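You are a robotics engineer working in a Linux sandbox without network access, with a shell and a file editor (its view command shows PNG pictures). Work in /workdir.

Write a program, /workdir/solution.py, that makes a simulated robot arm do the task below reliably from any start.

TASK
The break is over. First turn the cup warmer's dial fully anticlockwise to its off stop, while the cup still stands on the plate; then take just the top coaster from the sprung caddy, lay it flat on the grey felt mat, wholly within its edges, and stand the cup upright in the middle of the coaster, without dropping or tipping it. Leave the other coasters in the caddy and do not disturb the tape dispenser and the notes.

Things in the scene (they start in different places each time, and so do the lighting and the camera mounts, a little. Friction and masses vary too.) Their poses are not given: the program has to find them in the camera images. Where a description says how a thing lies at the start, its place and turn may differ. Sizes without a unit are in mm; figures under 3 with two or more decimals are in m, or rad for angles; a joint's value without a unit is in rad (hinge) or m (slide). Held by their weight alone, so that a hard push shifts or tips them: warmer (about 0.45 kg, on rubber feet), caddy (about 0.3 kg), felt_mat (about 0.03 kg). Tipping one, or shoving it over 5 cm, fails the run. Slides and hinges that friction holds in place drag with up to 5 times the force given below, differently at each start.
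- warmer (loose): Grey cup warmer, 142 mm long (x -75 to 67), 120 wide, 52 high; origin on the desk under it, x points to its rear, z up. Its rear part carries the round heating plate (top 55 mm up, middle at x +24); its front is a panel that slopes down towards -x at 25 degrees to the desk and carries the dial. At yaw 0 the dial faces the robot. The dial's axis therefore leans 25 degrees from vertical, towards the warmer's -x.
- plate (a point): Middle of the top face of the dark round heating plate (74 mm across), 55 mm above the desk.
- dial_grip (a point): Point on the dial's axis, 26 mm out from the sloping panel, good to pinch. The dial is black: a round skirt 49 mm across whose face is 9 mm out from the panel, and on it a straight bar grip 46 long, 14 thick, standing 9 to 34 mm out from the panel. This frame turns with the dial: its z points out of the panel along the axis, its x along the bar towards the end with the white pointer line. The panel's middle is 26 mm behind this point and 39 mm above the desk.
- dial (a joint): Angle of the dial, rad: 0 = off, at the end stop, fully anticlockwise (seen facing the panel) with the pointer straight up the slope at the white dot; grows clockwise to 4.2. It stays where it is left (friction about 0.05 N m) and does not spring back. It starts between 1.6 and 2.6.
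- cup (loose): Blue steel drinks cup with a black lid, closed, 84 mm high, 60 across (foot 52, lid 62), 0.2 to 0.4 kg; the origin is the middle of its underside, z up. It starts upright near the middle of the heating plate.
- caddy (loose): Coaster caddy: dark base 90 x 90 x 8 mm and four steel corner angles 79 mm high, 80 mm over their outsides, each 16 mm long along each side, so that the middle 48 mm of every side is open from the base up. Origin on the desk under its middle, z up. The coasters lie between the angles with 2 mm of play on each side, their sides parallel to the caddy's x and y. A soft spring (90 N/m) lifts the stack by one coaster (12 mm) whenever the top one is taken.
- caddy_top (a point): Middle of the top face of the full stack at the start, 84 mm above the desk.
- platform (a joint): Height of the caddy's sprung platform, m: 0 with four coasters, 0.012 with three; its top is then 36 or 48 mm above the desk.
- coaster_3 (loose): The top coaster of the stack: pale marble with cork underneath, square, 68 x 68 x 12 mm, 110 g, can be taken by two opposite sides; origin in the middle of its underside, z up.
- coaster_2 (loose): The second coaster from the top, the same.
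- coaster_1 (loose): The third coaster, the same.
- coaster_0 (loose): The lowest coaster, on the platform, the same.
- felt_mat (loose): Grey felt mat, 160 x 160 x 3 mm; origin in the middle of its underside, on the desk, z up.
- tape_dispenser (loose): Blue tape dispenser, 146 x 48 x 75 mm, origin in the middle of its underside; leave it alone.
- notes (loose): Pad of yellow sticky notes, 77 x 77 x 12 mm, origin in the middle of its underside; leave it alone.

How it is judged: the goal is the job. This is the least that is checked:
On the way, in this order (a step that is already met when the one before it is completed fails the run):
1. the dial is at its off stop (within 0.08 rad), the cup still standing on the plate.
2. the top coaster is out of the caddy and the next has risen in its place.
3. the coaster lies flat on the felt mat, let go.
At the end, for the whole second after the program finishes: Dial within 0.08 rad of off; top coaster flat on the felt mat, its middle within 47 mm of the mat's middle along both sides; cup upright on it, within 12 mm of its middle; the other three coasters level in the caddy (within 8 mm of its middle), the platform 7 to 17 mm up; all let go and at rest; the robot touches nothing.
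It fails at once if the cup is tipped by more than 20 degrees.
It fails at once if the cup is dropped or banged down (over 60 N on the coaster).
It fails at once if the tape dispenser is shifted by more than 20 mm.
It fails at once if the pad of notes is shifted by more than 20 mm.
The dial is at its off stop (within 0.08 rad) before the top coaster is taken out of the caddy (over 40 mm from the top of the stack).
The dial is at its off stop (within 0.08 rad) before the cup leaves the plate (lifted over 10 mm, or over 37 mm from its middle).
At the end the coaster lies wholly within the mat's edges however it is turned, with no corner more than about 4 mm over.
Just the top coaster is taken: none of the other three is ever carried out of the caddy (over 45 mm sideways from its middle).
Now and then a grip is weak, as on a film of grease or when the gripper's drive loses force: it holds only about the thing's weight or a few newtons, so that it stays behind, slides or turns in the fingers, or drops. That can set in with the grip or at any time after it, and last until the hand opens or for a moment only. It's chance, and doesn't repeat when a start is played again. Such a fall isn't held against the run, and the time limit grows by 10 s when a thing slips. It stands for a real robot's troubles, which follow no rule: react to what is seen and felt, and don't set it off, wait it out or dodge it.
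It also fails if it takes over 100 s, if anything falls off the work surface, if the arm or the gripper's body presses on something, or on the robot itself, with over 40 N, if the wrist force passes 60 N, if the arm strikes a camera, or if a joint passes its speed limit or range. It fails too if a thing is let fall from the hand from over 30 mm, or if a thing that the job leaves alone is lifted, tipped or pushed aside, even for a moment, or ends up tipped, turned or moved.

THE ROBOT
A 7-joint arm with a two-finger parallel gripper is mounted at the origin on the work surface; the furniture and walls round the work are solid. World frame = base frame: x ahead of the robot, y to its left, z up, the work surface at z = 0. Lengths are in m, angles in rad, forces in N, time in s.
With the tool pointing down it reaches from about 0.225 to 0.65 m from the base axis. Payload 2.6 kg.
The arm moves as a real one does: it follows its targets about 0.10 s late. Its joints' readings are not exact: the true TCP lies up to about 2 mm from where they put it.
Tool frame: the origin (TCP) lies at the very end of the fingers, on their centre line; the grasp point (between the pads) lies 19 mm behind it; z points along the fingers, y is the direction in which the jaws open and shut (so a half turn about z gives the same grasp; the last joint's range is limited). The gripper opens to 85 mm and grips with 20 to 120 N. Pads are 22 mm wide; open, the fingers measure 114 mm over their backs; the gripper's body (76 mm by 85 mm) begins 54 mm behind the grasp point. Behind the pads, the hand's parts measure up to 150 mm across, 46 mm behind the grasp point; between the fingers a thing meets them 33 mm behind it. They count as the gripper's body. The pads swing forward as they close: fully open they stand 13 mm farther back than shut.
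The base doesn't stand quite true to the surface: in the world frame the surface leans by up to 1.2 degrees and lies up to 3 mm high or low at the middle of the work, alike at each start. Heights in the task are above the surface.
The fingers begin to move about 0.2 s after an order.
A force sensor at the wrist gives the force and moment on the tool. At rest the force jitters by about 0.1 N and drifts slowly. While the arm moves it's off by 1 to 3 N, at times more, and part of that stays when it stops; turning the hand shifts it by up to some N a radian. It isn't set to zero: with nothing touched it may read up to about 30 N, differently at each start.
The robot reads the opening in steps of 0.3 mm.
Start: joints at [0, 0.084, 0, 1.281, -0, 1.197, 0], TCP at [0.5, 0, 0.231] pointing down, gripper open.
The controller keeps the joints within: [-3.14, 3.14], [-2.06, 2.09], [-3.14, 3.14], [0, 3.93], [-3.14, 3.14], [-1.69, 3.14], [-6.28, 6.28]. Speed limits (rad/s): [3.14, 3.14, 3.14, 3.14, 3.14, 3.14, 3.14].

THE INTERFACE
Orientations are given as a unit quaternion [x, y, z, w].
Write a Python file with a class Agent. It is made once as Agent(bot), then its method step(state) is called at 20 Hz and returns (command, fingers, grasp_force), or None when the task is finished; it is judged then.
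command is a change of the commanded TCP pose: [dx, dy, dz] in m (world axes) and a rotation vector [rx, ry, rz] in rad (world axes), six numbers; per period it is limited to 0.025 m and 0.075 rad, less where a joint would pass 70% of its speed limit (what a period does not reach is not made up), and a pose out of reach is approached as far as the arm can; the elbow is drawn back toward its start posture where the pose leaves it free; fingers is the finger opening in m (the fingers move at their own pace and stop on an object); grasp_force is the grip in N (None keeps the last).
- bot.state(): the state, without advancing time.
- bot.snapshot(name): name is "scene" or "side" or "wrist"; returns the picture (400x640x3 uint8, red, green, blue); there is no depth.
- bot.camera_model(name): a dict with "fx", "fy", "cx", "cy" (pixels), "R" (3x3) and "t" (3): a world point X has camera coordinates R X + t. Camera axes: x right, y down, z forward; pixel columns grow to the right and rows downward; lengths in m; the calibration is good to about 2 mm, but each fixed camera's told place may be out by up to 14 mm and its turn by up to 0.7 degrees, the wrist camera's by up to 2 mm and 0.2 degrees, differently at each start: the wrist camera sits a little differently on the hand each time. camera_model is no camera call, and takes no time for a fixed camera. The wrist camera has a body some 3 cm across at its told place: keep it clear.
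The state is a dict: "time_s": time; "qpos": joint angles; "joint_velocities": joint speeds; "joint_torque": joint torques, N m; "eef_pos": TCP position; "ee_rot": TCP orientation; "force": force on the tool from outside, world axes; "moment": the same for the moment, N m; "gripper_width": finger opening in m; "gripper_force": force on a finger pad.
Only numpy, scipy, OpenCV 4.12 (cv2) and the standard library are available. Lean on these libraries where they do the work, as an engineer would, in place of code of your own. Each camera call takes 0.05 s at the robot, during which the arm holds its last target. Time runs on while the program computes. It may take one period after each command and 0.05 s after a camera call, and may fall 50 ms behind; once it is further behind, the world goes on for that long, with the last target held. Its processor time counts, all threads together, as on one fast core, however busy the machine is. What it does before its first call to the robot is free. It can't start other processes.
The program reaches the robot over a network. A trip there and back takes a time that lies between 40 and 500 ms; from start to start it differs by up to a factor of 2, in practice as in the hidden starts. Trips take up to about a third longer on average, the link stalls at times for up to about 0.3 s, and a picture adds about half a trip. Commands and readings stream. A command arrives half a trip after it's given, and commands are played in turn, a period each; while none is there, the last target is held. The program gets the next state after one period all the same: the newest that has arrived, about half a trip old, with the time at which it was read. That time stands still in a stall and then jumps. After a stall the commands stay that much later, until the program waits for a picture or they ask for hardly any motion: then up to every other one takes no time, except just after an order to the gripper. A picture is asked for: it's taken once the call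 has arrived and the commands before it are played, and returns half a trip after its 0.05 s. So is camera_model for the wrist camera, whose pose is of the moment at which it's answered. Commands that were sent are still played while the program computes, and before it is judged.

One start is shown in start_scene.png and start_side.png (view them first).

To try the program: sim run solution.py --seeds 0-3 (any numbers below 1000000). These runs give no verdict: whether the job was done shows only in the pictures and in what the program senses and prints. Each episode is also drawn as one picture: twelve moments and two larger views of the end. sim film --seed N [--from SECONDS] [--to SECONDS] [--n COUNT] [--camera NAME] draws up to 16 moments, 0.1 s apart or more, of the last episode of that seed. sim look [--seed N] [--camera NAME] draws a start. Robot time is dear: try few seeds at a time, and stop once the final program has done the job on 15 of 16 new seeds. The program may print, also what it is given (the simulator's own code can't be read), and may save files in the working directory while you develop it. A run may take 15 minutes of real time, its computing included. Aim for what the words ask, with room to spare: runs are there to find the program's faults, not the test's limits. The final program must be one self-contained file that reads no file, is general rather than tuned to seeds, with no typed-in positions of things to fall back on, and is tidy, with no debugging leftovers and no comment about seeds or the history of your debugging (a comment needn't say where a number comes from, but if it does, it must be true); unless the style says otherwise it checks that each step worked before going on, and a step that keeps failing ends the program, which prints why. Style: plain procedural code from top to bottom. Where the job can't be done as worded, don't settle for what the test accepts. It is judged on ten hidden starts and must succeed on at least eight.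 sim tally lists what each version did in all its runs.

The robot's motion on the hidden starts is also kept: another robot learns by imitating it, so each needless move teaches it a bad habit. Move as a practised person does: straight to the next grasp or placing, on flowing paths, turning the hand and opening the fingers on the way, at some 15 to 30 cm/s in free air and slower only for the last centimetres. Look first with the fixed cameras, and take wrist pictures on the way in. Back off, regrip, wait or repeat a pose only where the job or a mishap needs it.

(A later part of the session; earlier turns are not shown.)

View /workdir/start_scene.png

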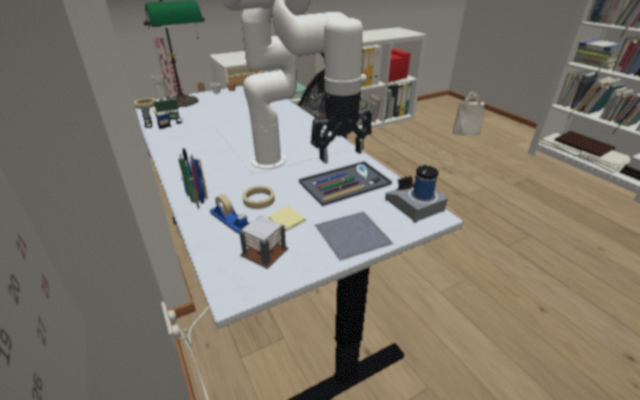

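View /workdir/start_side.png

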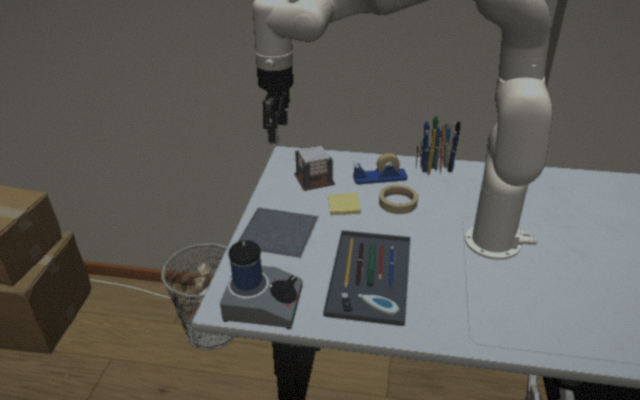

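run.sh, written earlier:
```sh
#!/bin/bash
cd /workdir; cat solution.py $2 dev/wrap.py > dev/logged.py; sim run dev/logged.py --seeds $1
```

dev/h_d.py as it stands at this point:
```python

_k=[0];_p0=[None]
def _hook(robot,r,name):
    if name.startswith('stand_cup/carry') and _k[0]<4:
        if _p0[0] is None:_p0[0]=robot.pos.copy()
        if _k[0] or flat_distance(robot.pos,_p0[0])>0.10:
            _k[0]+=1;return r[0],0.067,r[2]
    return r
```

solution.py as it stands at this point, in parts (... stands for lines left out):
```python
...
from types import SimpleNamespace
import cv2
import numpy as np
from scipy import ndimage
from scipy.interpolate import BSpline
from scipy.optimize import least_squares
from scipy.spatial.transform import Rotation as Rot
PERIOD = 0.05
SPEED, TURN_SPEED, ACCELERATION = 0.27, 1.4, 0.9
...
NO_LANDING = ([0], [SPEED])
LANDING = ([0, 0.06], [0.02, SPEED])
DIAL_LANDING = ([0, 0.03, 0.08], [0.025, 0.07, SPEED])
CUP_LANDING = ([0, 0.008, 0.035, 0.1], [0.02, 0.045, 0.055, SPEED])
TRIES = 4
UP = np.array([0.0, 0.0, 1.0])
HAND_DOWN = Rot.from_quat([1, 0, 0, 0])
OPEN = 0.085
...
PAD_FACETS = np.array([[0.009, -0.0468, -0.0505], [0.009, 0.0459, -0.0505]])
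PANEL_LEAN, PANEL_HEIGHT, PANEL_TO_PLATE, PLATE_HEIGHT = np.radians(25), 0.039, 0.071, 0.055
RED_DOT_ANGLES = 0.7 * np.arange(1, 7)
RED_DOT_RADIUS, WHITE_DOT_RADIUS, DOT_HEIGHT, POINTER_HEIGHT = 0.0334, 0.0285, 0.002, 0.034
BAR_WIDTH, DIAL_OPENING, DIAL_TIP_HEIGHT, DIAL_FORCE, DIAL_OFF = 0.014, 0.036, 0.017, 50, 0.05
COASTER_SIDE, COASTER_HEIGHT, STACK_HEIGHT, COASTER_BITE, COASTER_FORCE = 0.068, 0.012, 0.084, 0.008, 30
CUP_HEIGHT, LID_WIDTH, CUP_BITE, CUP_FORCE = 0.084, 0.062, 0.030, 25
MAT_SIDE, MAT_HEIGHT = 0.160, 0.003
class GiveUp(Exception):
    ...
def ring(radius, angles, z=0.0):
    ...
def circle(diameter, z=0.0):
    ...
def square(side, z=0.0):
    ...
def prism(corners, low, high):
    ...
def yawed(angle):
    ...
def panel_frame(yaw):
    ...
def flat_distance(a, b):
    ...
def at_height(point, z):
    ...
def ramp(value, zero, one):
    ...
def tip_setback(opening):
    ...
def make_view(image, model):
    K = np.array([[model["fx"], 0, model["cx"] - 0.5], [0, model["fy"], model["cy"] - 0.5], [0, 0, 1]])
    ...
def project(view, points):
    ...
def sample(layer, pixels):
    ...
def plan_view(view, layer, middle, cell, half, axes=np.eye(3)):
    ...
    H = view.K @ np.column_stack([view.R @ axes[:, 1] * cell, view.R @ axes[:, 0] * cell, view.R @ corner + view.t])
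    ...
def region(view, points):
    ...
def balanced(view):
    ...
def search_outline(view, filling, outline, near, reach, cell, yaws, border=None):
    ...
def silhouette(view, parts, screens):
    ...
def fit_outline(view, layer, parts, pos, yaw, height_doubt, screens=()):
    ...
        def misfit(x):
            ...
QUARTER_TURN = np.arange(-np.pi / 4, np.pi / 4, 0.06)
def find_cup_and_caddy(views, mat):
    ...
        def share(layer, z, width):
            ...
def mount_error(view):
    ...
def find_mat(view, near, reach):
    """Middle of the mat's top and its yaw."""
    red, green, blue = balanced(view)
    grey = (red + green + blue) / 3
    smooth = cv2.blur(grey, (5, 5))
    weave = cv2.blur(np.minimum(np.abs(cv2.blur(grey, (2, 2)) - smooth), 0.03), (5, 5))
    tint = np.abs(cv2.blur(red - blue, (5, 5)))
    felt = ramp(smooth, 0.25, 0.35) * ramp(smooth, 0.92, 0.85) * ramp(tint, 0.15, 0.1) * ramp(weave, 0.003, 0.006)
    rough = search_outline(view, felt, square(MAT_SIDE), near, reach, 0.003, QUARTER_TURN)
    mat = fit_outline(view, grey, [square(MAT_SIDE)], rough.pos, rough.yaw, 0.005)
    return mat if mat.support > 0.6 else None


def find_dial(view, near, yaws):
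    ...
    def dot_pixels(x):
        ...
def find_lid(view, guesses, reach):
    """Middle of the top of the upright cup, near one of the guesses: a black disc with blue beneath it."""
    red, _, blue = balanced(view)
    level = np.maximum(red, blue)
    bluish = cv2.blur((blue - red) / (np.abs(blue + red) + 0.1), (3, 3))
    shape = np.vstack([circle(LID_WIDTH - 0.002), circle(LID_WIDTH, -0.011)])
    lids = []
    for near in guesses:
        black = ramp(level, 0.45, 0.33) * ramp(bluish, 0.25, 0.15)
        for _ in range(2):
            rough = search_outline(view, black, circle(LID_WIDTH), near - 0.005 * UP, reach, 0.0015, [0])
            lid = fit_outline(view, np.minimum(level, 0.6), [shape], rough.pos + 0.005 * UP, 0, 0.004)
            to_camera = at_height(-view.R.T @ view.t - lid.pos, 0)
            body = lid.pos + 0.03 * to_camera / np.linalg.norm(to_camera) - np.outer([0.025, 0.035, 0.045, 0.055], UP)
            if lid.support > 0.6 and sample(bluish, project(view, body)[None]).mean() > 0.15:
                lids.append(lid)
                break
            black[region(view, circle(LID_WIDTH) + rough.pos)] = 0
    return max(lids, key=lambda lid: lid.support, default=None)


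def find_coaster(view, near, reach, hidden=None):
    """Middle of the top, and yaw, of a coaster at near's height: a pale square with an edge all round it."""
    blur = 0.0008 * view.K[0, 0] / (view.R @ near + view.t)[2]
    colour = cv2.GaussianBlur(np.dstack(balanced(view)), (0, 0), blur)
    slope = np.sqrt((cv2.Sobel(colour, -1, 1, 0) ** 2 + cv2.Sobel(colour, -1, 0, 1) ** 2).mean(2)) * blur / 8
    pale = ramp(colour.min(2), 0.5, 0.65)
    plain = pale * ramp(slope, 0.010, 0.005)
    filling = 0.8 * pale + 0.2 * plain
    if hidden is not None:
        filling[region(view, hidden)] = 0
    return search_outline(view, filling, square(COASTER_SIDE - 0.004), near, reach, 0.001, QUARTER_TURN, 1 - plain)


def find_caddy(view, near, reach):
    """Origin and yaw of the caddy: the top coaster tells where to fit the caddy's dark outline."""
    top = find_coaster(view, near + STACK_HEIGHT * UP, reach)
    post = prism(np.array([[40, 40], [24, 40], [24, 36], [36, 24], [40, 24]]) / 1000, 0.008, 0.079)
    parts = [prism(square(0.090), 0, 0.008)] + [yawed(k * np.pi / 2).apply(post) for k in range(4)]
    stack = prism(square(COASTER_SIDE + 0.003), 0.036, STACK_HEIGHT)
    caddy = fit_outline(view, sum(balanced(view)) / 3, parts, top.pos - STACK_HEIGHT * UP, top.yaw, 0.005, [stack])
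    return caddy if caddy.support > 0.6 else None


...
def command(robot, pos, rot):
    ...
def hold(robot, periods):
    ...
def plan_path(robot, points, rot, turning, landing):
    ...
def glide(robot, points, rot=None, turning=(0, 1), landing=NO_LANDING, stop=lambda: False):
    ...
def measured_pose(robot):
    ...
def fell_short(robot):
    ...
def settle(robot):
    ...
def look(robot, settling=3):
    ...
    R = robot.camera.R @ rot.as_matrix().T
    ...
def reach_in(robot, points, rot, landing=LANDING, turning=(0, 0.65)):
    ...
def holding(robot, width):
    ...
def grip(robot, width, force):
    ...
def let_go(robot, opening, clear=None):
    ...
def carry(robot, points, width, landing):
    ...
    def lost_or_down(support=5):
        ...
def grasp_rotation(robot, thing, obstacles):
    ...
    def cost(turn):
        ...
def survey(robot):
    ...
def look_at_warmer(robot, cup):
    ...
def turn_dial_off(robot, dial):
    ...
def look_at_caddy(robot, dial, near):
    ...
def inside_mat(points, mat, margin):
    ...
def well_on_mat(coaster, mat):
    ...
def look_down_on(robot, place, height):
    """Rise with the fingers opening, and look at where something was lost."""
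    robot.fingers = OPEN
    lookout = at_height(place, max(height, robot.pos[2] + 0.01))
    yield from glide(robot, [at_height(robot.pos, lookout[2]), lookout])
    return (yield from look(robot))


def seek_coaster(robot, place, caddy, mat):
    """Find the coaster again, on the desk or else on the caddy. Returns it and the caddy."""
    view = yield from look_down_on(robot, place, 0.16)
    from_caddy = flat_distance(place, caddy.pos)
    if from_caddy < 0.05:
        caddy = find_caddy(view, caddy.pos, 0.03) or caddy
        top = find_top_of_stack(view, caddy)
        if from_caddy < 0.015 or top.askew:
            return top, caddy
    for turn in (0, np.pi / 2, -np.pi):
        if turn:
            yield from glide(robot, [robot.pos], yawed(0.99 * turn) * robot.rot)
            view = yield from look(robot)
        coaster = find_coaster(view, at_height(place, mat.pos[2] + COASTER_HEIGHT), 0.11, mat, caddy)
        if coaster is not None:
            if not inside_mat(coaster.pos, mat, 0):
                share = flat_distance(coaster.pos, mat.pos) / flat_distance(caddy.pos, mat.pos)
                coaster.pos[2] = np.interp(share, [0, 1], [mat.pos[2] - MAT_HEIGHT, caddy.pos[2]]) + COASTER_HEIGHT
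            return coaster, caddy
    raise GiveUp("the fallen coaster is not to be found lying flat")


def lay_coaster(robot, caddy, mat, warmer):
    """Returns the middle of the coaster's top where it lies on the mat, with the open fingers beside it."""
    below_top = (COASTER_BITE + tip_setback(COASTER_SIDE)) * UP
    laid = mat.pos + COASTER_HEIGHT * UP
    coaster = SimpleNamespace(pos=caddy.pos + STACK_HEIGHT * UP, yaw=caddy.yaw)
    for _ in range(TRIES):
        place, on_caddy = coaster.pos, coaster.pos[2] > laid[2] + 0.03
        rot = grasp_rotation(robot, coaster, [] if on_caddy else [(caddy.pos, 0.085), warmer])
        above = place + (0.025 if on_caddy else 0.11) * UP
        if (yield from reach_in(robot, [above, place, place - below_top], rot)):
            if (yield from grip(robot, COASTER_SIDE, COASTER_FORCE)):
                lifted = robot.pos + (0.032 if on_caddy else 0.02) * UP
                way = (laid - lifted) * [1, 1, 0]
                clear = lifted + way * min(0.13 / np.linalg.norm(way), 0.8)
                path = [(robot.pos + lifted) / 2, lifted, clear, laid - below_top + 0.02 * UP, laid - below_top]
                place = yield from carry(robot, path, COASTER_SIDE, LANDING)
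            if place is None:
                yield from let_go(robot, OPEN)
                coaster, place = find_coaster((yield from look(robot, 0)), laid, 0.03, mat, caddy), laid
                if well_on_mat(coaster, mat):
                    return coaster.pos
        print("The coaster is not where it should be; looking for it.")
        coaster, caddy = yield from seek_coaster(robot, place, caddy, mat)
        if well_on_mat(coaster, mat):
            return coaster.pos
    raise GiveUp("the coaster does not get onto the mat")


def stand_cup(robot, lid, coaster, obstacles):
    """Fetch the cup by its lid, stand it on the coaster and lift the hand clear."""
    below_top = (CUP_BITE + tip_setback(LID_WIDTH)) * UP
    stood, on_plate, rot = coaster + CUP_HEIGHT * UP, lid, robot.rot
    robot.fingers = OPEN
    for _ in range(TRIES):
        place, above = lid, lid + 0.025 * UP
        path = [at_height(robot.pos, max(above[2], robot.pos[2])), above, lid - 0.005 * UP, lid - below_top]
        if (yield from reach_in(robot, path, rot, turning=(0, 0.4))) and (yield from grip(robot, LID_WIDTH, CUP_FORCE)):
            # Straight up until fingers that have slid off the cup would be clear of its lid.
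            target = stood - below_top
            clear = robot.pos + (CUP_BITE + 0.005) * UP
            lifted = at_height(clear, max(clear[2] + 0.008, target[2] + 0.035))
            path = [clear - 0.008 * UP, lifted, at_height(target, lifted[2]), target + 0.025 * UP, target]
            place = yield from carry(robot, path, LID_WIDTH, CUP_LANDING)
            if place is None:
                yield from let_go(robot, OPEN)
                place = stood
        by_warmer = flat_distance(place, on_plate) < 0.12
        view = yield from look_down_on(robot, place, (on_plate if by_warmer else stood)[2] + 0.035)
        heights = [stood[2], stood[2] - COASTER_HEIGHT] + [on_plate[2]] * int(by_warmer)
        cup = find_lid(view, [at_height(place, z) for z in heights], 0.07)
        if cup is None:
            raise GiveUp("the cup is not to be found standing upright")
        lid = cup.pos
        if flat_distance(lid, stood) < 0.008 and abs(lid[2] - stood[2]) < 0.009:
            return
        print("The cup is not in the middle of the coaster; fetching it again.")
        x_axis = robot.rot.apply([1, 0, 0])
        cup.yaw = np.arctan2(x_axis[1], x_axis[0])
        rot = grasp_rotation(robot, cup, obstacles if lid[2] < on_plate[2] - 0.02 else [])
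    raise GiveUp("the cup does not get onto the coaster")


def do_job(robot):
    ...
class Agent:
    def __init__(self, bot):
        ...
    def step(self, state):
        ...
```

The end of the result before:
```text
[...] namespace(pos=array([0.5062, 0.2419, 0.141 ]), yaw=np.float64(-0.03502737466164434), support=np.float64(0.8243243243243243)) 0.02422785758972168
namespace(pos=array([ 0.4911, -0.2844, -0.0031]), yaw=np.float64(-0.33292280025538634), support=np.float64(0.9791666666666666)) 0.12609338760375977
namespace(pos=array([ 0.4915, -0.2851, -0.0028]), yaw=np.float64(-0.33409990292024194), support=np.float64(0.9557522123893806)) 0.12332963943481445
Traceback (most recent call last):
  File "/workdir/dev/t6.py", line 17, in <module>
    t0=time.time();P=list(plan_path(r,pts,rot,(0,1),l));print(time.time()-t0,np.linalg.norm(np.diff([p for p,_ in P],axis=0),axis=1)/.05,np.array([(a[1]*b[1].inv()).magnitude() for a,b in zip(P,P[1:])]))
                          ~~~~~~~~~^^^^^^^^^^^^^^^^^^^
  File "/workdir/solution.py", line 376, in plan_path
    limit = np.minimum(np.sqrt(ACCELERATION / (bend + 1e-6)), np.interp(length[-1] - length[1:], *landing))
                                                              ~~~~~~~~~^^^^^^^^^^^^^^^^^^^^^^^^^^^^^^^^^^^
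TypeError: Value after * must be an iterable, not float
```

```bash
cd /workdir; python3 - <<'E'
s=open('solution.py').read()
def rep(a,b):
    global s
    assert s.count(a)==1,(s.count(a),a); s=s.replace(a,b)
def span(a,b,new):
    global s
    i=s.index(a);j=s.index(b,i);s=s[:i]+new+s[j:]
rep("circle(LID_WIDTH, -0.011)","circle(LID_WIDTH, -0.010)")
rep('''    return search_outline(view, filling, square(COASTER_SIDE - 0.004), near, reach, 0.001, QUARTER_TURN, 1 - plain)
''','''    coaster = search_outline(view, filling, square(COASTER_SIDE - 0.004), near, reach, 0.0012, QUARTER_TURN, 1 - plain)
    return coaster if coaster.score > 0.6 else None
''')
rep('''    top = find_coaster(view, near + STACK_HEIGHT * UP, reach)
''','''    top = find_coaster(view, near + STACK_HEIGHT * UP, reach)
    if top is None:
        return None
''')
rep("near, reach, 0.003, QUARTER_TURN)","near, reach, 0.004, QUARTER_TURN)")
span('def seek_coaster','def lay_coaster','''def look_again(robot, attempt):
    """Turn the hand so that the camera sees the same place from another side."""
    yield from glide(robot, [robot.pos], yawed((1.4, -2.8)[attempt % 2]) * robot.rot)
    return (yield from look(robot))


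def top_of_stack(caddy):
    return SimpleNamespace(pos=caddy.pos + STACK_HEIGHT * UP, yaw=caddy.yaw)


def seek_coaster(robot, place, caddy, mat):
    """Find the coaster that was last held at place: in the caddy, askew on top of it, or on the desk or the mat."""
    view = yield from look_down_on(robot, place, 0.16)
    from_caddy = flat_distance(place, caddy.pos)
    if from_caddy < 0.05:
        seated = top_of_stack(caddy)
        top = find_coaster(view, seated.pos + 0.003 * UP, 0.045)
        if top is not None and flat_distance(top.pos, seated.pos) > 0.0045:
            top.pos[2] += 0.003
            return top
        # Lost farther out, it has fallen off, and the one in the caddy is the next.
        if top is not None and from_caddy < 0.015:
            return seated
    stack = yawed(caddy.yaw).apply(prism(square(0.080), 0, STACK_HEIGHT)) + caddy.pos
    share = from_caddy / flat_distance(caddy.pos, mat.pos)
    on_desk = np.interp(share, [0, 1], [caddy.pos[2], mat.pos[2] - MAT_HEIGHT]) + COASTER_HEIGHT
    for attempt in range(3):
        if attempt:
            view = yield from look_again(robot, attempt - 1)
        coaster = find_coaster(view, at_height(place, on_desk + MAT_HEIGHT / 2), 0.11, stack)
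        if coaster is not None:
            coaster.pos[2] = mat.pos[2] + COASTER_HEIGHT if inside_mat(coaster.pos, mat, 0) else on_desk + 0.001
            return coaster
    raise GiveUp("the fallen coaster is not to be found lying flat")


''')
rep("    coaster = SimpleNamespace(pos=caddy.pos + STACK_HEIGHT * UP, yaw=caddy.yaw)\n    for","    coaster = top_of_stack(caddy)\n    for")
rep("laid, 0.03, mat, caddy), laid","laid, 0.02), laid")
rep("coaster, caddy = yield from seek_coaster","coaster = yield from seek_coaster")
rep('''        cup = find_lid(view, [at_height(place, z) for z in heights], 0.07)
''','''        guesses = [at_height(place, z) for z in heights]
        cup = find_lid(view, guesses[:1], 0.02) or find_lid(view, guesses, 0.07)
        if cup is None:
            cup = find_lid((yield from look_again(robot, 0)), guesses, 0.09)
''')
rep("heights = [stood[2], stood[2] - COASTER_HEIGHT] + [on_plate[2]] * int(by_warmer)","heights = [on_plate[2]] * int(by_warmer) + [stood[2], stood[2] - COASTER_HEIGHT]")
open('solution.py','w').write(s)
E
sed -n '/--- moving/,$p' solution.py
```

```text
# ---------------------------------------------------------------- moving

def command(robot, pos, rot):
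    change = np.r_[pos - robot.pos, (rot * robot.rot.inv()).as_rotvec()]
    robot.pos, robot.rot = pos, rot
    return change, robot.fingers, robot.force


def hold(robot, periods):
    for _ in range(periods):
        yield command(robot, robot.pos, robot.rot)


def plan_path(robot, points, rot, turning, landing):
    """Poses, a period apart, on a smooth curve that is drawn toward the points and ends at the last.

    The hand turns to rot over the share of the way that turning gives.
    """
    points = np.array([robot.pos, *points])
    degree = min(2, len(points) - 1)
    knots = np.r_[[0] * degree, np.linspace(0, 1, len(points) - degree + 1), [1] * degree]
    grid = np.linspace(0, 1, 400)
    path = BSpline(knots, points, degree)(grid)
    steps = np.linalg.norm(np.diff(path, axis=0), axis=1) + 1e-9
    length = np.r_[0, np.cumsum(steps)]
    turn = (rot * robot.rot.inv()).as_rotvec()
    if steps.sum() > 0.005:
        turned = np.sin(ramp(length / length[-1], *turning) * np.pi / 2)
    else:
        turned = grid

    # Time for each piece at full speed, stretched for bends, the landing, speeding up and slowing down.
    least = np.hypot(steps / SPEED, np.diff(turned) * np.linalg.norm(turn) / TURN_SPEED)
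    bend = np.linalg.norm(np.gradient(np.diff(path, axis=0) / steps[:, None], axis=0), axis=1) / steps
    limit = np.minimum(np.sqrt(ACCELERATION / (bend + 1e-6)), np.interp(length[-1] - length[1:], *landing))
    pace = np.minimum(1, limit * least / steps) if steps.sum() > 0.005 else np.ones_like(least)
    elapsed = np.cumsum(least) - least / 2
    gain = 2 * ACCELERATION / SPEED
    reachable = (pace ** 2 + gain * np.abs(elapsed[:, None] - elapsed)).min(1)
    pace = np.sqrt(np.minimum(reachable, gain * np.minimum(elapsed, least.sum() - elapsed)))
    times = np.r_[0, np.cumsum(least / pace)]
    ticks = np.linspace(0, times[-1], int(times[-1] / PERIOD) + 2)[1:]
    positions = np.column_stack([np.interp(ticks, times, axis) for axis in path.T])
    return zip(positions, Rot.from_rotvec(np.outer(np.interp(ticks, times, turned), turn)) * robot.rot)


def glide(robot, points, rot=None, turning=(0, 1), landing=NO_LANDING, stop=lambda: False):
    """Follow a smooth path. Returns False if stop() cut it short."""
    for pos, turned in plan_path(robot, points, robot.rot if rot is None else rot, turning, landing):
        if stop():
            return False
        yield command(robot, pos, turned)
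    return True


def measured_pose(robot):
    return np.array(robot.state["eef_pos"]), Rot.from_quat(robot.state["ee_rot"])


def fell_short(robot):
    """With the arm at rest: has the controller dropped part of the commanded motion? If so, take that in."""
    pos, rot = measured_pose(robot)
    if np.linalg.norm(pos - robot.pos) < 0.0015 and (rot * robot.rot.inv()).magnitude() < 0.015:
        return False
    robot.pos, robot.rot = pos, rot
    return True


def settle(robot):
    """Wait until the arm is at its target, or has come to rest short of it, and make up the difference."""
    pos, rot = robot.pos, robot.rot
    for _ in range(3):
        trail = []
        while np.linalg.norm(robot.state["eef_pos"] - pos) > 0.0015 and len(trail) < 30:
            trail.append(SimpleNamespace(pos=np.array(robot.state["eef_pos"]), time=robot.state["time_s"]))
            if len(trail) > 7 and np.linalg.norm(trail[-1].pos - trail[-3].pos) < 0.002 * (trail[-1].time - trail[-3].time):
                break
            yield from hold(robot, 1)
        if not fell_short(robot):
            return
        yield from glide(robot, [pos], rot, landing=DIAL_LANDING)


def look(robot, settling=3):
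    """A wrist picture, posed in the world, once the arm has caught up with its target."""
    yield from hold(robot, settling)
    image = robot.bot.snapshot("wrist")
    robot.state = robot.bot.state()
    fell_short(robot)
    pos, rot = measured_pose(robot)
    R = robot.camera.R @ rot.as_matrix().T
    return SimpleNamespace(image=image, K=robot.camera.K, R=R, t=robot.camera.t - R @ pos)


def reach_in(robot, points, rot, landing=LANDING, turning=(0, 0.65)):
    """Come in to a grasp. Returns False if the fingers meet something on the way."""
    rest = np.array(robot.state["force"])
    if (yield from glide(robot, points, rot, turning, landing, lambda: np.linalg.norm(robot.state["force"] - rest) > 12)):
        return True
    print("The hand met something; backing out.")
    yield from glide(robot, [robot.state["eef_pos"] - robot.rot.apply(0.02 * UP)])
    return False


def holding(robot, width):
    return -0.004 < robot.state["gripper_width"] - width < 0.002


def grip(robot, width, force):
    """Close the fingers on something of the given width, once more if the grip feels weak. True if it is held."""
    for _ in range(2):
        robot.fingers, robot.force = max(width - 0.012, 0), force
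        touching = 0
        for _ in range(40):
            yield from hold(robot, 1)
            touching += robot.state["gripper_width"] < width + 0.002
            firm = robot.state["gripper_force"] > 0.6 * force
            if touching > 6 or (touching and firm):
                break
        if firm or not holding(robot, width):
            return holding(robot, width)
        print("The grip is weak; gripping again.")
        yield from let_go(robot, width + 0.016, clear=width + 0.012)
    return False


def let_go(robot, opening, clear=None):
    """Open the fingers and wait until they are seen to be clear of the thing."""
    clear = min(clear or robot.state["gripper_width"] + 0.003, opening - 0.002)
    robot.fingers = opening
    for _ in range(40):
        yield from hold(robot, 1)
        if robot.state["gripper_width"] > clear:
            return
    raise GiveUp("the fingers do not open")


def carry(robot, points, width, landing):
    """Carry the held thing along a path that ends where it should touch down, and feel for that.

    Returns None when it is down, or else the TCP's place when the thing was last felt between the fingers.
    """
    loads, last_held = [], np.array(robot.state["eef_pos"])

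    def lost_or_down(support=5):
        if not holding(robot, width):
            return True
        loads.append(robot.state["force"][2])
        if robot.state["gripper_force"] > 0:
            last_held[:] = robot.state["eef_pos"]
        arriving = flat_distance(robot.state["eef_pos"], points[-1]) < 0.01 and len(loads) > 20
        return arriving and loads[-1] - np.median(loads[-20:]) > support

    if (yield from glide(robot, [*points[:-1], points[-1] - 0.0005 * UP], landing=landing, stop=lost_or_down)):
        for _ in range(60):
            if lost_or_down(2.5) or robot.pos[2] < points[-1][2] - 0.006:
                break
            arrived = robot.state["eef_pos"][2] < robot.pos[2] + 0.0005
            yield command(robot, robot.pos - 0.0015 * arrived * UP, robot.rot)
    # Take back whatever has been ordered downward beyond this point.
    ahead = robot.state["eef_pos"][2] - robot.pos[2]
    if ahead > 0.003:
        yield command(robot, robot.pos + min(ahead, 0.02) * UP, robot.rot)
    return None if holding(robot, width) else last_held


def grasp_rotation(robot, thing, obstacles):
    """The hand pointing down and square to a thing, with the least turn that keeps the fingers off the obstacles."""
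    x_axis = robot.rot.apply([1, 0, 0])
    now = np.arctan2(x_axis[1], x_axis[0])
    turns = (thing.yaw - now + np.pi / 2 * np.arange(2) + np.pi / 2) % np.pi - np.pi / 2

    def cost(turn):
        fingers = thing.pos + yawed(now + turn).apply([[0, 0.06, 0], [0, -0.06, 0]])
        return abs(turn) + 100 * sum(max(0, radius - flat_distance(fingers, pos).min()) for pos, radius in obstacles)

    return yawed(now + min(turns, key=cost)) * HAND_DOWN


# ---------------------------------------------------------------- the job

def survey(robot):
    """Look at the desk from the start pose and trim the wrist camera's mount."""
    bot = robot.bot
    fixed = [make_view(bot.snapshot(name), bot.camera_model(name)) for name in ("scene", "side")]
    wrist = make_view(bot.snapshot("wrist"), bot.camera_model("wrist"))
    robot.camera = SimpleNamespace(image=wrist.image, K=wrist.K, R=wrist.R @ robot.rot.as_matrix(),
                                   t=wrist.t + wrist.R @ robot.pos)
    shift = robot.camera.R @ mount_error(robot.camera)
    robot.camera.t, wrist.t = robot.camera.t - shift, wrist.t - shift
    mat = find_mat(wrist, at_height(robot.pos, MAT_HEIGHT), 0.2)
    if mat is None:
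        raise GiveUp("the felt mat is not to be seen")
    return *find_cup_and_caddy(fixed, mat), mat


def look_at_warmer(robot, cup):
    """Go to where the dial and the cup are both in view, winding the hand up clockwise on the way."""
    panel, near = panel_frame(0), cup + [-PANEL_TO_PLATE, 0, PANEL_HEIGHT]
    robot.fingers = DIAL_OPENING
    for wind in (1.2, 1.9):
        lookout = near + panel.apply(0.12 * UP)
        yield from glide(robot, [at_height(lookout, (robot.pos[2] + lookout[2]) / 2), lookout],
                         panel * yawed(-wind) * HAND_DOWN)
        view = yield from look(robot)
        dial = find_dial(view, near, np.arange(-1.2, 1.2, 0.06))
        if dial is not None:
            lid = dial.pos + yawed(dial.yaw).apply([PANEL_TO_PLATE, 0, PLATE_HEIGHT + CUP_HEIGHT - PANEL_HEIGHT])
            lid = find_lid(view, [lid], 0.025)
            if lid is not None:
                return dial, lid.pos
    raise GiveUp("the dial and the cup are not to be seen")


def turn_dial_off(robot, dial):
    """Returns the dial's pose once it is seen to be off; the open fingers are then still beside it."""
    for _ in range(TRIES):
        panel, yaws = panel_frame(dial.yaw), dial.yaw + np.arange(-0.3, 0.31, 0.04)
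        axis = panel.apply(UP)
        target = dial.pos + DIAL_TIP_HEIGHT * axis
        robot.fingers = DIAL_OPENING
        if (yield from reach_in(robot, [target + 0.055 * axis, target + 0.03 * axis, target],
                                panel * yawed(-dial.angle) * HAND_DOWN, DIAL_LANDING)):
            # The wrist is nearly straight here, and the controller may not have kept up.
            yield from settle(robot)
            if (yield from grip(robot, BAR_WIDTH, DIAL_FORCE)):
                yield from glide(robot, [target], panel * yawed(0.015) * HAND_DOWN)
                yield from let_go(robot, OPEN, clear=0.055)
                seen = find_dial((yield from look(robot, 0)), dial.pos, yaws)
                if seen is not None and seen.angle < DIAL_OFF:
                    return seen
            else:
                yield from let_go(robot, DIAL_OPENING)
        print("The dial is not seen to be off; looking again.")
        yield from glide(robot, [dial.pos + 0.095 * axis])
        dial = find_dial((yield from look(robot)), dial.pos, yaws)
        if dial is None:
            raise GiveUp("the dial is lost from view")
        if dial.angle < DIAL_OFF:
            return dial
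    raise GiveUp("the dial does not go to its off stop")


def look_at_caddy(robot, dial, near):
    """Draw the hand out along the dial's axis and swing over to the caddy."""
    axis = panel_frame(dial.yaw).apply(UP)
    lookout = near + (STACK_HEIGHT + 0.055) * UP
    clear = dial.pos + 0.15 * axis
    robot.fingers = OPEN
    yield from glide(robot, [(robot.pos + clear) / 2, clear, at_height(lookout, clear[2] - 0.01), lookout],
                     yawed(dial.yaw / 2) * HAND_DOWN, turning=(0.1, 1))
    for reach in (0.045, 0.08):
        caddy = find_caddy((yield from look(robot)), near, reach)
        if caddy is not None:
            return caddy
        yield from glide(robot, [robot.pos + 0.04 * UP])
    raise GiveUp("the caddy is not to be seen")


def inside_mat(points, mat, margin):
    return np.abs(yawed(-mat.yaw).apply(points - mat.pos)[..., :2]).max() < MAT_SIDE / 2 - margin


def well_on_mat(coaster, mat):
    return coaster is not None and inside_mat(yawed(coaster.yaw).apply(square(COASTER_SIDE)) + coaster.pos, mat, 0.008)


def look_down_on(robot, place, height):
    """Rise with the fingers opening, and look at where something was lost."""
    robot.fingers = OPEN
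    lookout = at_height(place, max(height, robot.pos[2] + 0.01))
    yield from glide(robot, [at_height(robot.pos, lookout[2]), lookout])
    return (yield from look(robot))


def look_again(robot, attempt):
    """Turn the hand so that the camera sees the same place from another side."""
    yield from glide(robot, [robot.pos], yawed((1.4, -2.8)[attempt % 2]) * robot.rot)
    return (yield from look(robot))


def top_of_stack(caddy):
    return SimpleNamespace(pos=caddy.pos + STACK_HEIGHT * UP, yaw=caddy.yaw)


def seek_coaster(robot, place, caddy, mat):
    """Find the coaster that was last held at place: in the caddy, askew on top of it, or on the desk or the mat."""
    view = yield from look_down_on(robot, place, 0.16)
    from_caddy = flat_distance(place, caddy.pos)
    if from_caddy < 0.05:
        seated = top_of_stack(caddy)
        top = find_coaster(view, seated.pos + 0.003 * UP, 0.045)
        if top is not None and flat_distance(top.pos, seated.pos) > 0.0045:
            top.pos[2] += 0.003
            return top
        # Lost farther out, it has fallen off, and the one in the caddy is the next.
        if top is not None and from_caddy < 0.015:
            return seated
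    stack = yawed(caddy.yaw).apply(prism(square(0.080), 0, STACK_HEIGHT)) + caddy.pos
    share = from_caddy / flat_distance(caddy.pos, mat.pos)
    on_desk = np.interp(share, [0, 1], [caddy.pos[2], mat.pos[2] - MAT_HEIGHT]) + COASTER_HEIGHT
    for attempt in range(3):
        if attempt:
            view = yield from look_again(robot, attempt - 1)
        coaster = find_coaster(view, at_height(place, on_desk + MAT_HEIGHT / 2), 0.11, stack)
        if coaster is not None:
            coaster.pos[2] = mat.pos[2] + COASTER_HEIGHT if inside_mat(coaster.pos, mat, 0) else on_desk + 0.001
            return coaster
    raise GiveUp("the fallen coaster is not to be found lying flat")


def lay_coaster(robot, caddy, mat, warmer):
    """Returns the middle of the coaster's top where it lies on the mat, with the open fingers beside it."""
    below_top = (COASTER_BITE + tip_setback(COASTER_SIDE)) * UP
    laid = mat.pos + COASTER_HEIGHT * UP
    coaster = top_of_stack(caddy)
    for _ in range(TRIES):
        place, on_caddy = coaster.pos, coaster.pos[2] > laid[2] + 0.03
        rot = grasp_rotation(robot, coaster, [] if on_caddy else [(caddy.pos, 0.085), warmer])
        above = place + (0.025 if on_caddy else 0.11) * UP
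        if (yield from reach_in(robot, [above, place, place - below_top], rot)):
            if (yield from grip(robot, COASTER_SIDE, COASTER_FORCE)):
                lifted = robot.pos + (0.032 if on_caddy else 0.02) * UP
                way = (laid - lifted) * [1, 1, 0]
                clear = lifted + way * min(0.13 / np.linalg.norm(way), 0.8)
                path = [(robot.pos + lifted) / 2, lifted, clear, laid - below_top + 0.02 * UP, laid - below_top]
                place = yield from carry(robot, path, COASTER_SIDE, LANDING)
            if place is None:
                yield from let_go(robot, OPEN)
                coaster, place = find_coaster((yield from look(robot, 0)), laid, 0.02), laid
                if well_on_mat(coaster, mat):
                    return coaster.pos
        print("The coaster is not where it should be; looking for it.")
        coaster = yield from seek_coaster(robot, place, caddy, mat)
        if well_on_mat(coaster, mat):
            return coaster.pos
    raise GiveUp("the coaster does not get onto the mat")


def stand_cup(robot, lid, coaster, obstacles):
    """Fetch the cup by its lid, stand it on the coaster and lift the hand clear."""
    below_top = (CUP_BITE + tip_setback(LID_WIDTH)) * UP
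    stood, on_plate, rot = coaster + CUP_HEIGHT * UP, lid, robot.rot
    robot.fingers = OPEN
    for _ in range(TRIES):
        place, above = lid, lid + 0.025 * UP
        path = [at_height(robot.pos, max(above[2], robot.pos[2])), above, lid - 0.005 * UP, lid - below_top]
        if (yield from reach_in(robot, path, rot, turning=(0, 0.4))) and (yield from grip(robot, LID_WIDTH, CUP_FORCE)):
            # Straight up until fingers that have slid off the cup would be clear of its lid.
            target = stood - below_top
            clear = robot.pos + (CUP_BITE + 0.005) * UP
            lifted = at_height(clear, max(clear[2] + 0.008, target[2] + 0.035))
            path = [clear - 0.008 * UP, lifted, at_height(target, lifted[2]), target + 0.025 * UP, target]
            place = yield from carry(robot, path, LID_WIDTH, CUP_LANDING)
            if place is None:
                yield from let_go(robot, OPEN)
                place = stood
        by_warmer = flat_distance(place, on_plate) < 0.12
        view = yield from look_down_on(robot, place, (on_plate if by_warmer else stood)[2] + 0.035)
        heights = [on_plate[2]] * int(by_warmer) + [stood[2], stood[2] - COASTER_HEIGHT]
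        guesses = [at_height(place, z) for z in heights]
        cup = find_lid(view, guesses[:1], 0.02) or find_lid(view, guesses, 0.07)
        if cup is None:
            cup = find_lid((yield from look_again(robot, 0)), guesses, 0.09)
        if cup is None:
            raise GiveUp("the cup is not to be found standing upright")
        lid = cup.pos
        if flat_distance(lid, stood) < 0.008 and abs(lid[2] - stood[2]) < 0.009:
            return
        print("The cup is not in the middle of the coaster; fetching it again.")
        x_axis = robot.rot.apply([1, 0, 0])
        cup.yaw = np.arctan2(x_axis[1], x_axis[0])
        rot = grasp_rotation(robot, cup, obstacles if lid[2] < on_plate[2] - 0.02 else [])
    raise GiveUp("the cup does not get onto the coaster")


def do_job(robot):
    robot.pos, robot.rot = measured_pose(robot)
    rough_cup, rough_caddy, mat = survey(robot)

    before, lid = yield from look_at_warmer(robot, rough_cup)
    dial = yield from turn_dial_off(robot, before)
    # The cup has gone along with any small shift of the warmer.
    lid = at_height(dial.pos + yawed(dial.yaw - before.yaw).apply(lid - before.pos), lid[2])
    warmer = (dial.pos + yawed(dial.yaw).apply([0.043, 0, 0]), 0.11)

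    caddy = yield from look_at_caddy(robot, dial, rough_caddy)
    coaster = yield from lay_coaster(robot, caddy, mat, warmer)

    yield from stand_cup(robot, lid, coaster, [warmer, (caddy.pos, 0.085)])
    print("Done: the dial is off and the cup stands on the coaster on the mat.")


class Agent:
    def __init__(self, bot):
        self.robot = SimpleNamespace(bot=bot, fingers=OPEN, force=COASTER_FORCE)
        self.job = do_job(self.robot)

    def step(self, state):
        self.robot.state = state
        try:
            return next(self.job, None)
        except GiveUp as reason:
            print("Stopped:", reason)
            return None
```

```bash
cd /workdir; python3 - <<'E'
s=open('solution.py').read()
def rep(a,b):
    global s
    assert s.count(a)==1,(s.count(a),a); s=s.replace(a,b)
def span(a,b,new):
    global s
    i=s.index(a);j=s.index(b,i);s=s[:i]+new+s[j:]
span('def settle','def look(','''def settle(robot):
    """Wait until the arm is at its target, or has come to rest short of it, and make up the difference."""
    pos, rot = robot.pos, robot.rot
    for _ in range(3):
        states = [robot.state]
        while np.linalg.norm(robot.state["eef_pos"] - pos) > 0.0015 and len(states) < 30:
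            yield from hold(robot, 1)
            states.append(robot.state)
            if len(states) > 7:
                moved = np.linalg.norm(states[-1]["eef_pos"] - states[-3]["eef_pos"])
                if moved < 0.002 * (states[-1]["time_s"] - states[-3]["time_s"]):
                    break
        if not fell_short(robot):
            return
        yield from glide(robot, [pos], rot, landing=DIAL_LANDING)


''')
span('    if (yield from glide(robot, points, rot, turning, landing, lambda','        return True','''
    def blocked():
        return np.linalg.norm(robot.state["force"] - rest) > 12

    if (yield from glide(robot, points, rot, turning, landing, blocked)):
''')
span('''        if firm or not holding''','def let_go','''        held = holding(robot, width)
        if held and firm:
            return True
        print("The grip is weak." if held else "The fingers did not close on the thing.")
        yield from let_go(robot, width + 0.016, clear=width + 0.012)
        if not held:
            break
    return False


''')
rep('''                    return seen
            else:
                yield from let_go(robot, DIAL_OPENING)
''','''                    return seen
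''')
span('    loads, last_held =','def grasp_rotation','''    loads, last_held, target = [], np.array(robot.state["eef_pos"]), points[-1]

    def lost_or_down(support=5):
        if not holding(robot, width):
            return True
        loads.append(robot.state["force"][2])
        if robot.state["gripper_force"] > 0:
            last_held[:] = robot.state["eef_pos"]
        arriving = flat_distance(robot.state["eef_pos"], target) < 0.01 and len(loads) > 20
        return arriving and loads[-1] - np.median(loads[-35:]) > support

    path = [*points[:-1], target - 0.0005 * UP]
    while not (yield from glide(robot, path, landing=landing, stop=lost_or_down)):
        # Take back what has been ordered farther down, and make sure that the force is still there at rest.
        ahead = robot.state["eef_pos"][2] - 0.0015 - robot.pos[2]
        yield command(robot, robot.pos + np.clip(ahead, 0, 0.02) * UP, robot.rot)
        if not holding(robot, width):
            return last_held
        yield from hold(robot, 8)
        if lost_or_down(2.5):
            break
        path = path[-1:]
    for _ in range(60):
        if lost_or_down(2.5) or robot.pos[2] < target[2] - 0.006:
            break
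        arrived = robot.state["eef_pos"][2] < robot.pos[2] + 0.0005
        yield command(robot, robot.pos - 0.0015 * arrived * UP, robot.rot)
    return None if holding(robot, width) else last_held


''')
span('''        rot = grasp_rotation(robot, coaster, []''','''        print("The coaster is not''','''        if on_caddy:
            rot, heights, turning = grasp_rotation(robot, coaster, []), [0.025, 0], (0, 0.65)
        else:
            rot, heights, turning = grasp_rotation(robot, coaster, obstacles), [0.13, 0.07], (0, 0.35)
        reached = yield from reach_in(robot, [*(place + z * UP for z in heights), place - below_top], rot, turning)
        if reached and (yield from grip(robot, COASTER_SIDE, COASTER_FORCE)):
            # Straight up past the corner angles and the rising stack, then level until clear of the caddy.
            lifted = robot.pos + (0.032 if on_caddy else 0.02) * UP
            way = at_height(laid - lifted, 0)
            clear = lifted + way * 0.13 / max(np.linalg.norm(way), 0.16)
            path = [(robot.pos + lifted) / 2, lifted, clear, laid - below_top + 0.02 * UP, laid - below_top]
            place = yield from carry(robot, path, COASTER_SIDE, LANDING)
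            if place is None:
                yield from let_go(robot, OPEN)
                coaster, place = find_coaster((yield from look(robot, 0)), laid, 0.02), laid
                if well_on_mat(coaster, mat):
                    return coaster.pos
''')
rep("def reach_in(robot, points, rot, landing=LANDING, turning=(0, 0.65)):","def reach_in(robot, points, rot, turning, landing=LANDING):")
rep("HAND_DOWN, DIAL_LANDING)):","HAND_DOWN, (0, 0.65), DIAL_LANDING)):")
rep("rot, turning=(0, 0.4)))","rot, (0, 0.4)))")
rep("def lay_coaster(robot, caddy, mat, warmer):","def lay_coaster(robot, caddy, mat, obstacles):")
span("    warmer = (dial.pos","    print(\"Done",'''
    caddy = yield from look_at_caddy(robot, dial, rough_caddy)
    # Middles of the warmer and the caddy, and how far from them the fingers keep when they fetch a fallen thing.
    obstacles = [(dial.pos + yawed(dial.yaw).apply([0.043, 0, 0]), 0.11), (caddy.pos, 0.085)]
    coaster = yield from lay_coaster(robot, caddy, mat, obstacles)

    yield from stand_cup(robot, lid, coaster, obstacles)
''')
span("def look_again","def top_of_stack",'''def look_again(robot, turn):
    """Turn the hand so that the camera sees the same place from another side."""
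    yield from glide(robot, [robot.pos], yawed(turn) * robot.rot)
    return (yield from look(robot))


''')
rep('''    for attempt in range(3):
        if attempt:
            view = yield from look_again(robot, attempt - 1)
''','''    for turn in (0, 1.4, -2.8):
        if turn:
            view = yield from look_again(robot, turn)
''')
rep("look_again(robot, 0))","look_again(robot, 1.4))")
rep("and look at where something was lost.","and look down on a place.")
rep('''    x_axis = robot.rot.apply([1, 0, 0])
    now = np.arctan2(x_axis[1], x_axis[0])
''','''    now = hand_yaw(robot)
''')
rep('''        x_axis = robot.rot.apply([1, 0, 0])
        cup.yaw = np.arctan2(x_axis[1], x_axis[0])
''','''        cup.yaw = hand_yaw(robot)
''')
rep('def grasp_rotation','''def hand_yaw(robot):
    x, y, _ = robot.rot.apply([1, 0, 0])
    return np.arctan2(y, x)


def grasp_rotation''')
open('solution.py','w').write(s)
E
awk 'length>120{print FILENAME": "FNR}' solution.py
cat > dev/h_f.py <<'E'

# false force spike in mid-air over the coaster, then the cup let slip from about 2 cm
_k=dict(s=0,c=0)
def _hook(robot,r,name):
    _k['on']=name.startswith('stand_cup/carry');_k['z']=robot.pos[2]
    if _k['on'] and _k['s']>=2 and robot.pos[2]<0.088 and _k['c']<4: _k['c']+=1;return r[0],0.066,r[2]
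    return r
def _spoof(st):
    if _k.get('on') and _k['z']<0.098 and st['eef_pos'][2]<0.112 and _k['z']<st['eef_pos'][2]-.005 and _k['s']<2: _k['s']+=1;st['force']=st['force']+[0,0,8]
    return st
E
for x in "e 14" "a 18" "f 19"; do set -- $x; dev/run.sh $2 dev/h_$1.py | grep -v -e mount_error -e find_mat -e find_cup_; done
```

```text
seed 14: ran (25.86 s, 0.37 s of it while the program computed)
  peaks (forces smoothed over 0.04 s; joint_speed as a share of its limit): {'wrist_N': 16.47, 'joint_speed': 0.66}
  printed:
    2.91 find_dial (pos=([0.4692, 0.1999, 0.0436]), yaw=(0.1860632660953798), angle=(1.814877656874575)) 24ms
    2.91 find_lid (pos=([0.5385, 0.2113, 0.144 ]), yaw=(0.023412971564250658), support=(0.974025974025974)) 27ms
    7.60 find_dial (pos=([0.4699, 0.2   , 0.0422]), yaw=(0.19572973424017873), angle=(0.014283966556309318)) 16ms
    10.20 find_coaster (pos=([ 0.5152, -0.1474,  0.084 ]), yaw=(0.05460183660255247), score=(0.9357307)) 85ms
    10.20 find_caddy (pos=([ 0.515 , -0.1464, -0.0011]), yaw=(0.03407081159569645), support=(0.9795918367346939)) 118ms
    The coaster is not where it should be; looking for it.
    13.43 find_coaster (pos=([ 0.5078, -0.1356,  0.0859]), yaw=(0.05460183660255247), score=(0.93522286)) 81ms
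    17.75 find_coaster (pos=([0.4452, 0.025 , 0.0153]), yaw=(0.05460183660255247), score=(0.9390454)) 66ms
    24.50 find_lid (pos=([0.447 , 0.0252, 0.0977]), yaw=(-0.028123053630363194), support=(0.9473684210526315)) 24ms
    Done: the dial is off and the cup stands on the coaster on the mat.
    /workdir/data/r_1799214772096.pkl
seed 14 drawn, picture: /workdir/pics/film_30_14.png
1 run
seed 18: ran (35.15 s, 0.4 s of it while the program computed)
  peaks (forces smoothed over 0.04 s; joint_speed as a share of its limit): {'wrist_N': 7.37, 'joint_speed': 0.58}
  printed:
    3.22 find_dial (pos=([0.4663, 0.2652, 0.044 ]), yaw=(-0.2013508992923736), angle=(1.6467352654384437)) 25ms
    3.22 find_lid (pos=([0.5378, 0.2527, 0.1437]), yaw=(0.05564540452977772), support=(0.948051948051948)) 28ms
    7.31 find_dial (pos=([0.4667, 0.2651, 0.042 ]), yaw=(-0.18832581051977304), angle=(0.4747079457664028)) 19ms
    The dial is not seen to be off; looking again.
    8.28 find_dial (pos=([0.4668, 0.2645, 0.0429]), yaw=(-0.20259726128126265), angle=(0.48044791682933596)) 16ms
    12.07 find_dial (pos=([0.4672, 0.2652, 0.043 ]), yaw=(-0.18668216497020823), angle=(0.0209912125557874)) 16ms
    15.37 find_coaster (pos=([ 0.5264, -0.2446,  0.084 ]), yaw=(0.11460183660255252), score=(0.8294878)) 85ms
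    15.37 find_caddy (pos=([ 0.5243, -0.2444, -0.0021]), yaw=(0.08580496771562918), support=(0.9879518072289156)) 118ms
    The coaster is not where it should be; looking for it.
    18.85 find_coaster (pos=([ 0.5255, -0.2432,  0.0849]), yaw=(0.11460183660255252), score=(0.8162408)) 87ms
    23.25 find_coaster (pos=([0.4603, 0.0674, 0.0156]), yaw=(0.05460183660255247), score=(0.8543389)) 72ms
    27.93 find_lid (pos=([0.5388, 0.2532, 0.1417]), yaw=(-0.0049209796725739365), support=(0.7837837837837838)) 24ms
    The cup is not in the middle of the coaster; fetching it again.
    33.79 find_lid (pos=([0.4591, 0.067 , 0.0975]), yaw=(-0.0014141241028557783), support=(0.9342105263157895)) 23ms
    Done: the dial is off and the cup stands on the coaster on the mat.
    /workdir/data/r_1799214806286.pkl
seed 18 drawn, picture: /workdir/pics/film_31_18.png
1 run
seed 19: ran (24.66 s, 0.29 s of it while the program computed)
  peaks (forces smoothed over 0.04 s; joint_speed as a share of its limit): {'wrist_N': 6.95, 'joint_speed': 0.56}
  printed:
    3.02 find_dial (pos=([0.4524, 0.2709, 0.0436]), yaw=(-0.2169431999223054), angle=(2.4528824184786013)) 22ms
    3.02 find_lid (pos=([0.5205, 0.2562, 0.1438]), yaw=(-0.021585690936849377), support=(0.922077922077922)) 30ms
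    8.75 find_dial (pos=([0.4533, 0.2717, 0.043 ]), yaw=(-0.2069176425156582), angle=(0.023314593526029388)) 17ms
    11.69 find_coaster (pos=([ 0.4954, -0.156 ,  0.084 ]), yaw=(0.35460183660255273), score=(0.84178543)) 80ms
    11.69 find_caddy (pos=([ 0.4952, -0.1556, -0.0017]), yaw=(0.3263290372996775), support=(0.9896907216494846)) 110ms
    16.11 find_coaster (pos=([0.4685, 0.0635, 0.0156]), yaw=(0.35460183660255273), score=(0.8387983)) 65ms
    23.32 find_lid (pos=([0.465 , 0.0629, 0.0974]), yaw=(-0.019783465904886353), support=(0.9473684210526315)) 24ms
    Done: the dial is off and the cup stands on the coaster on the mat.
    /workdir/data/r_1799214830355.pkl
seed 19 drawn, picture: /workdir/pics/film_32_19.png
1 run
```

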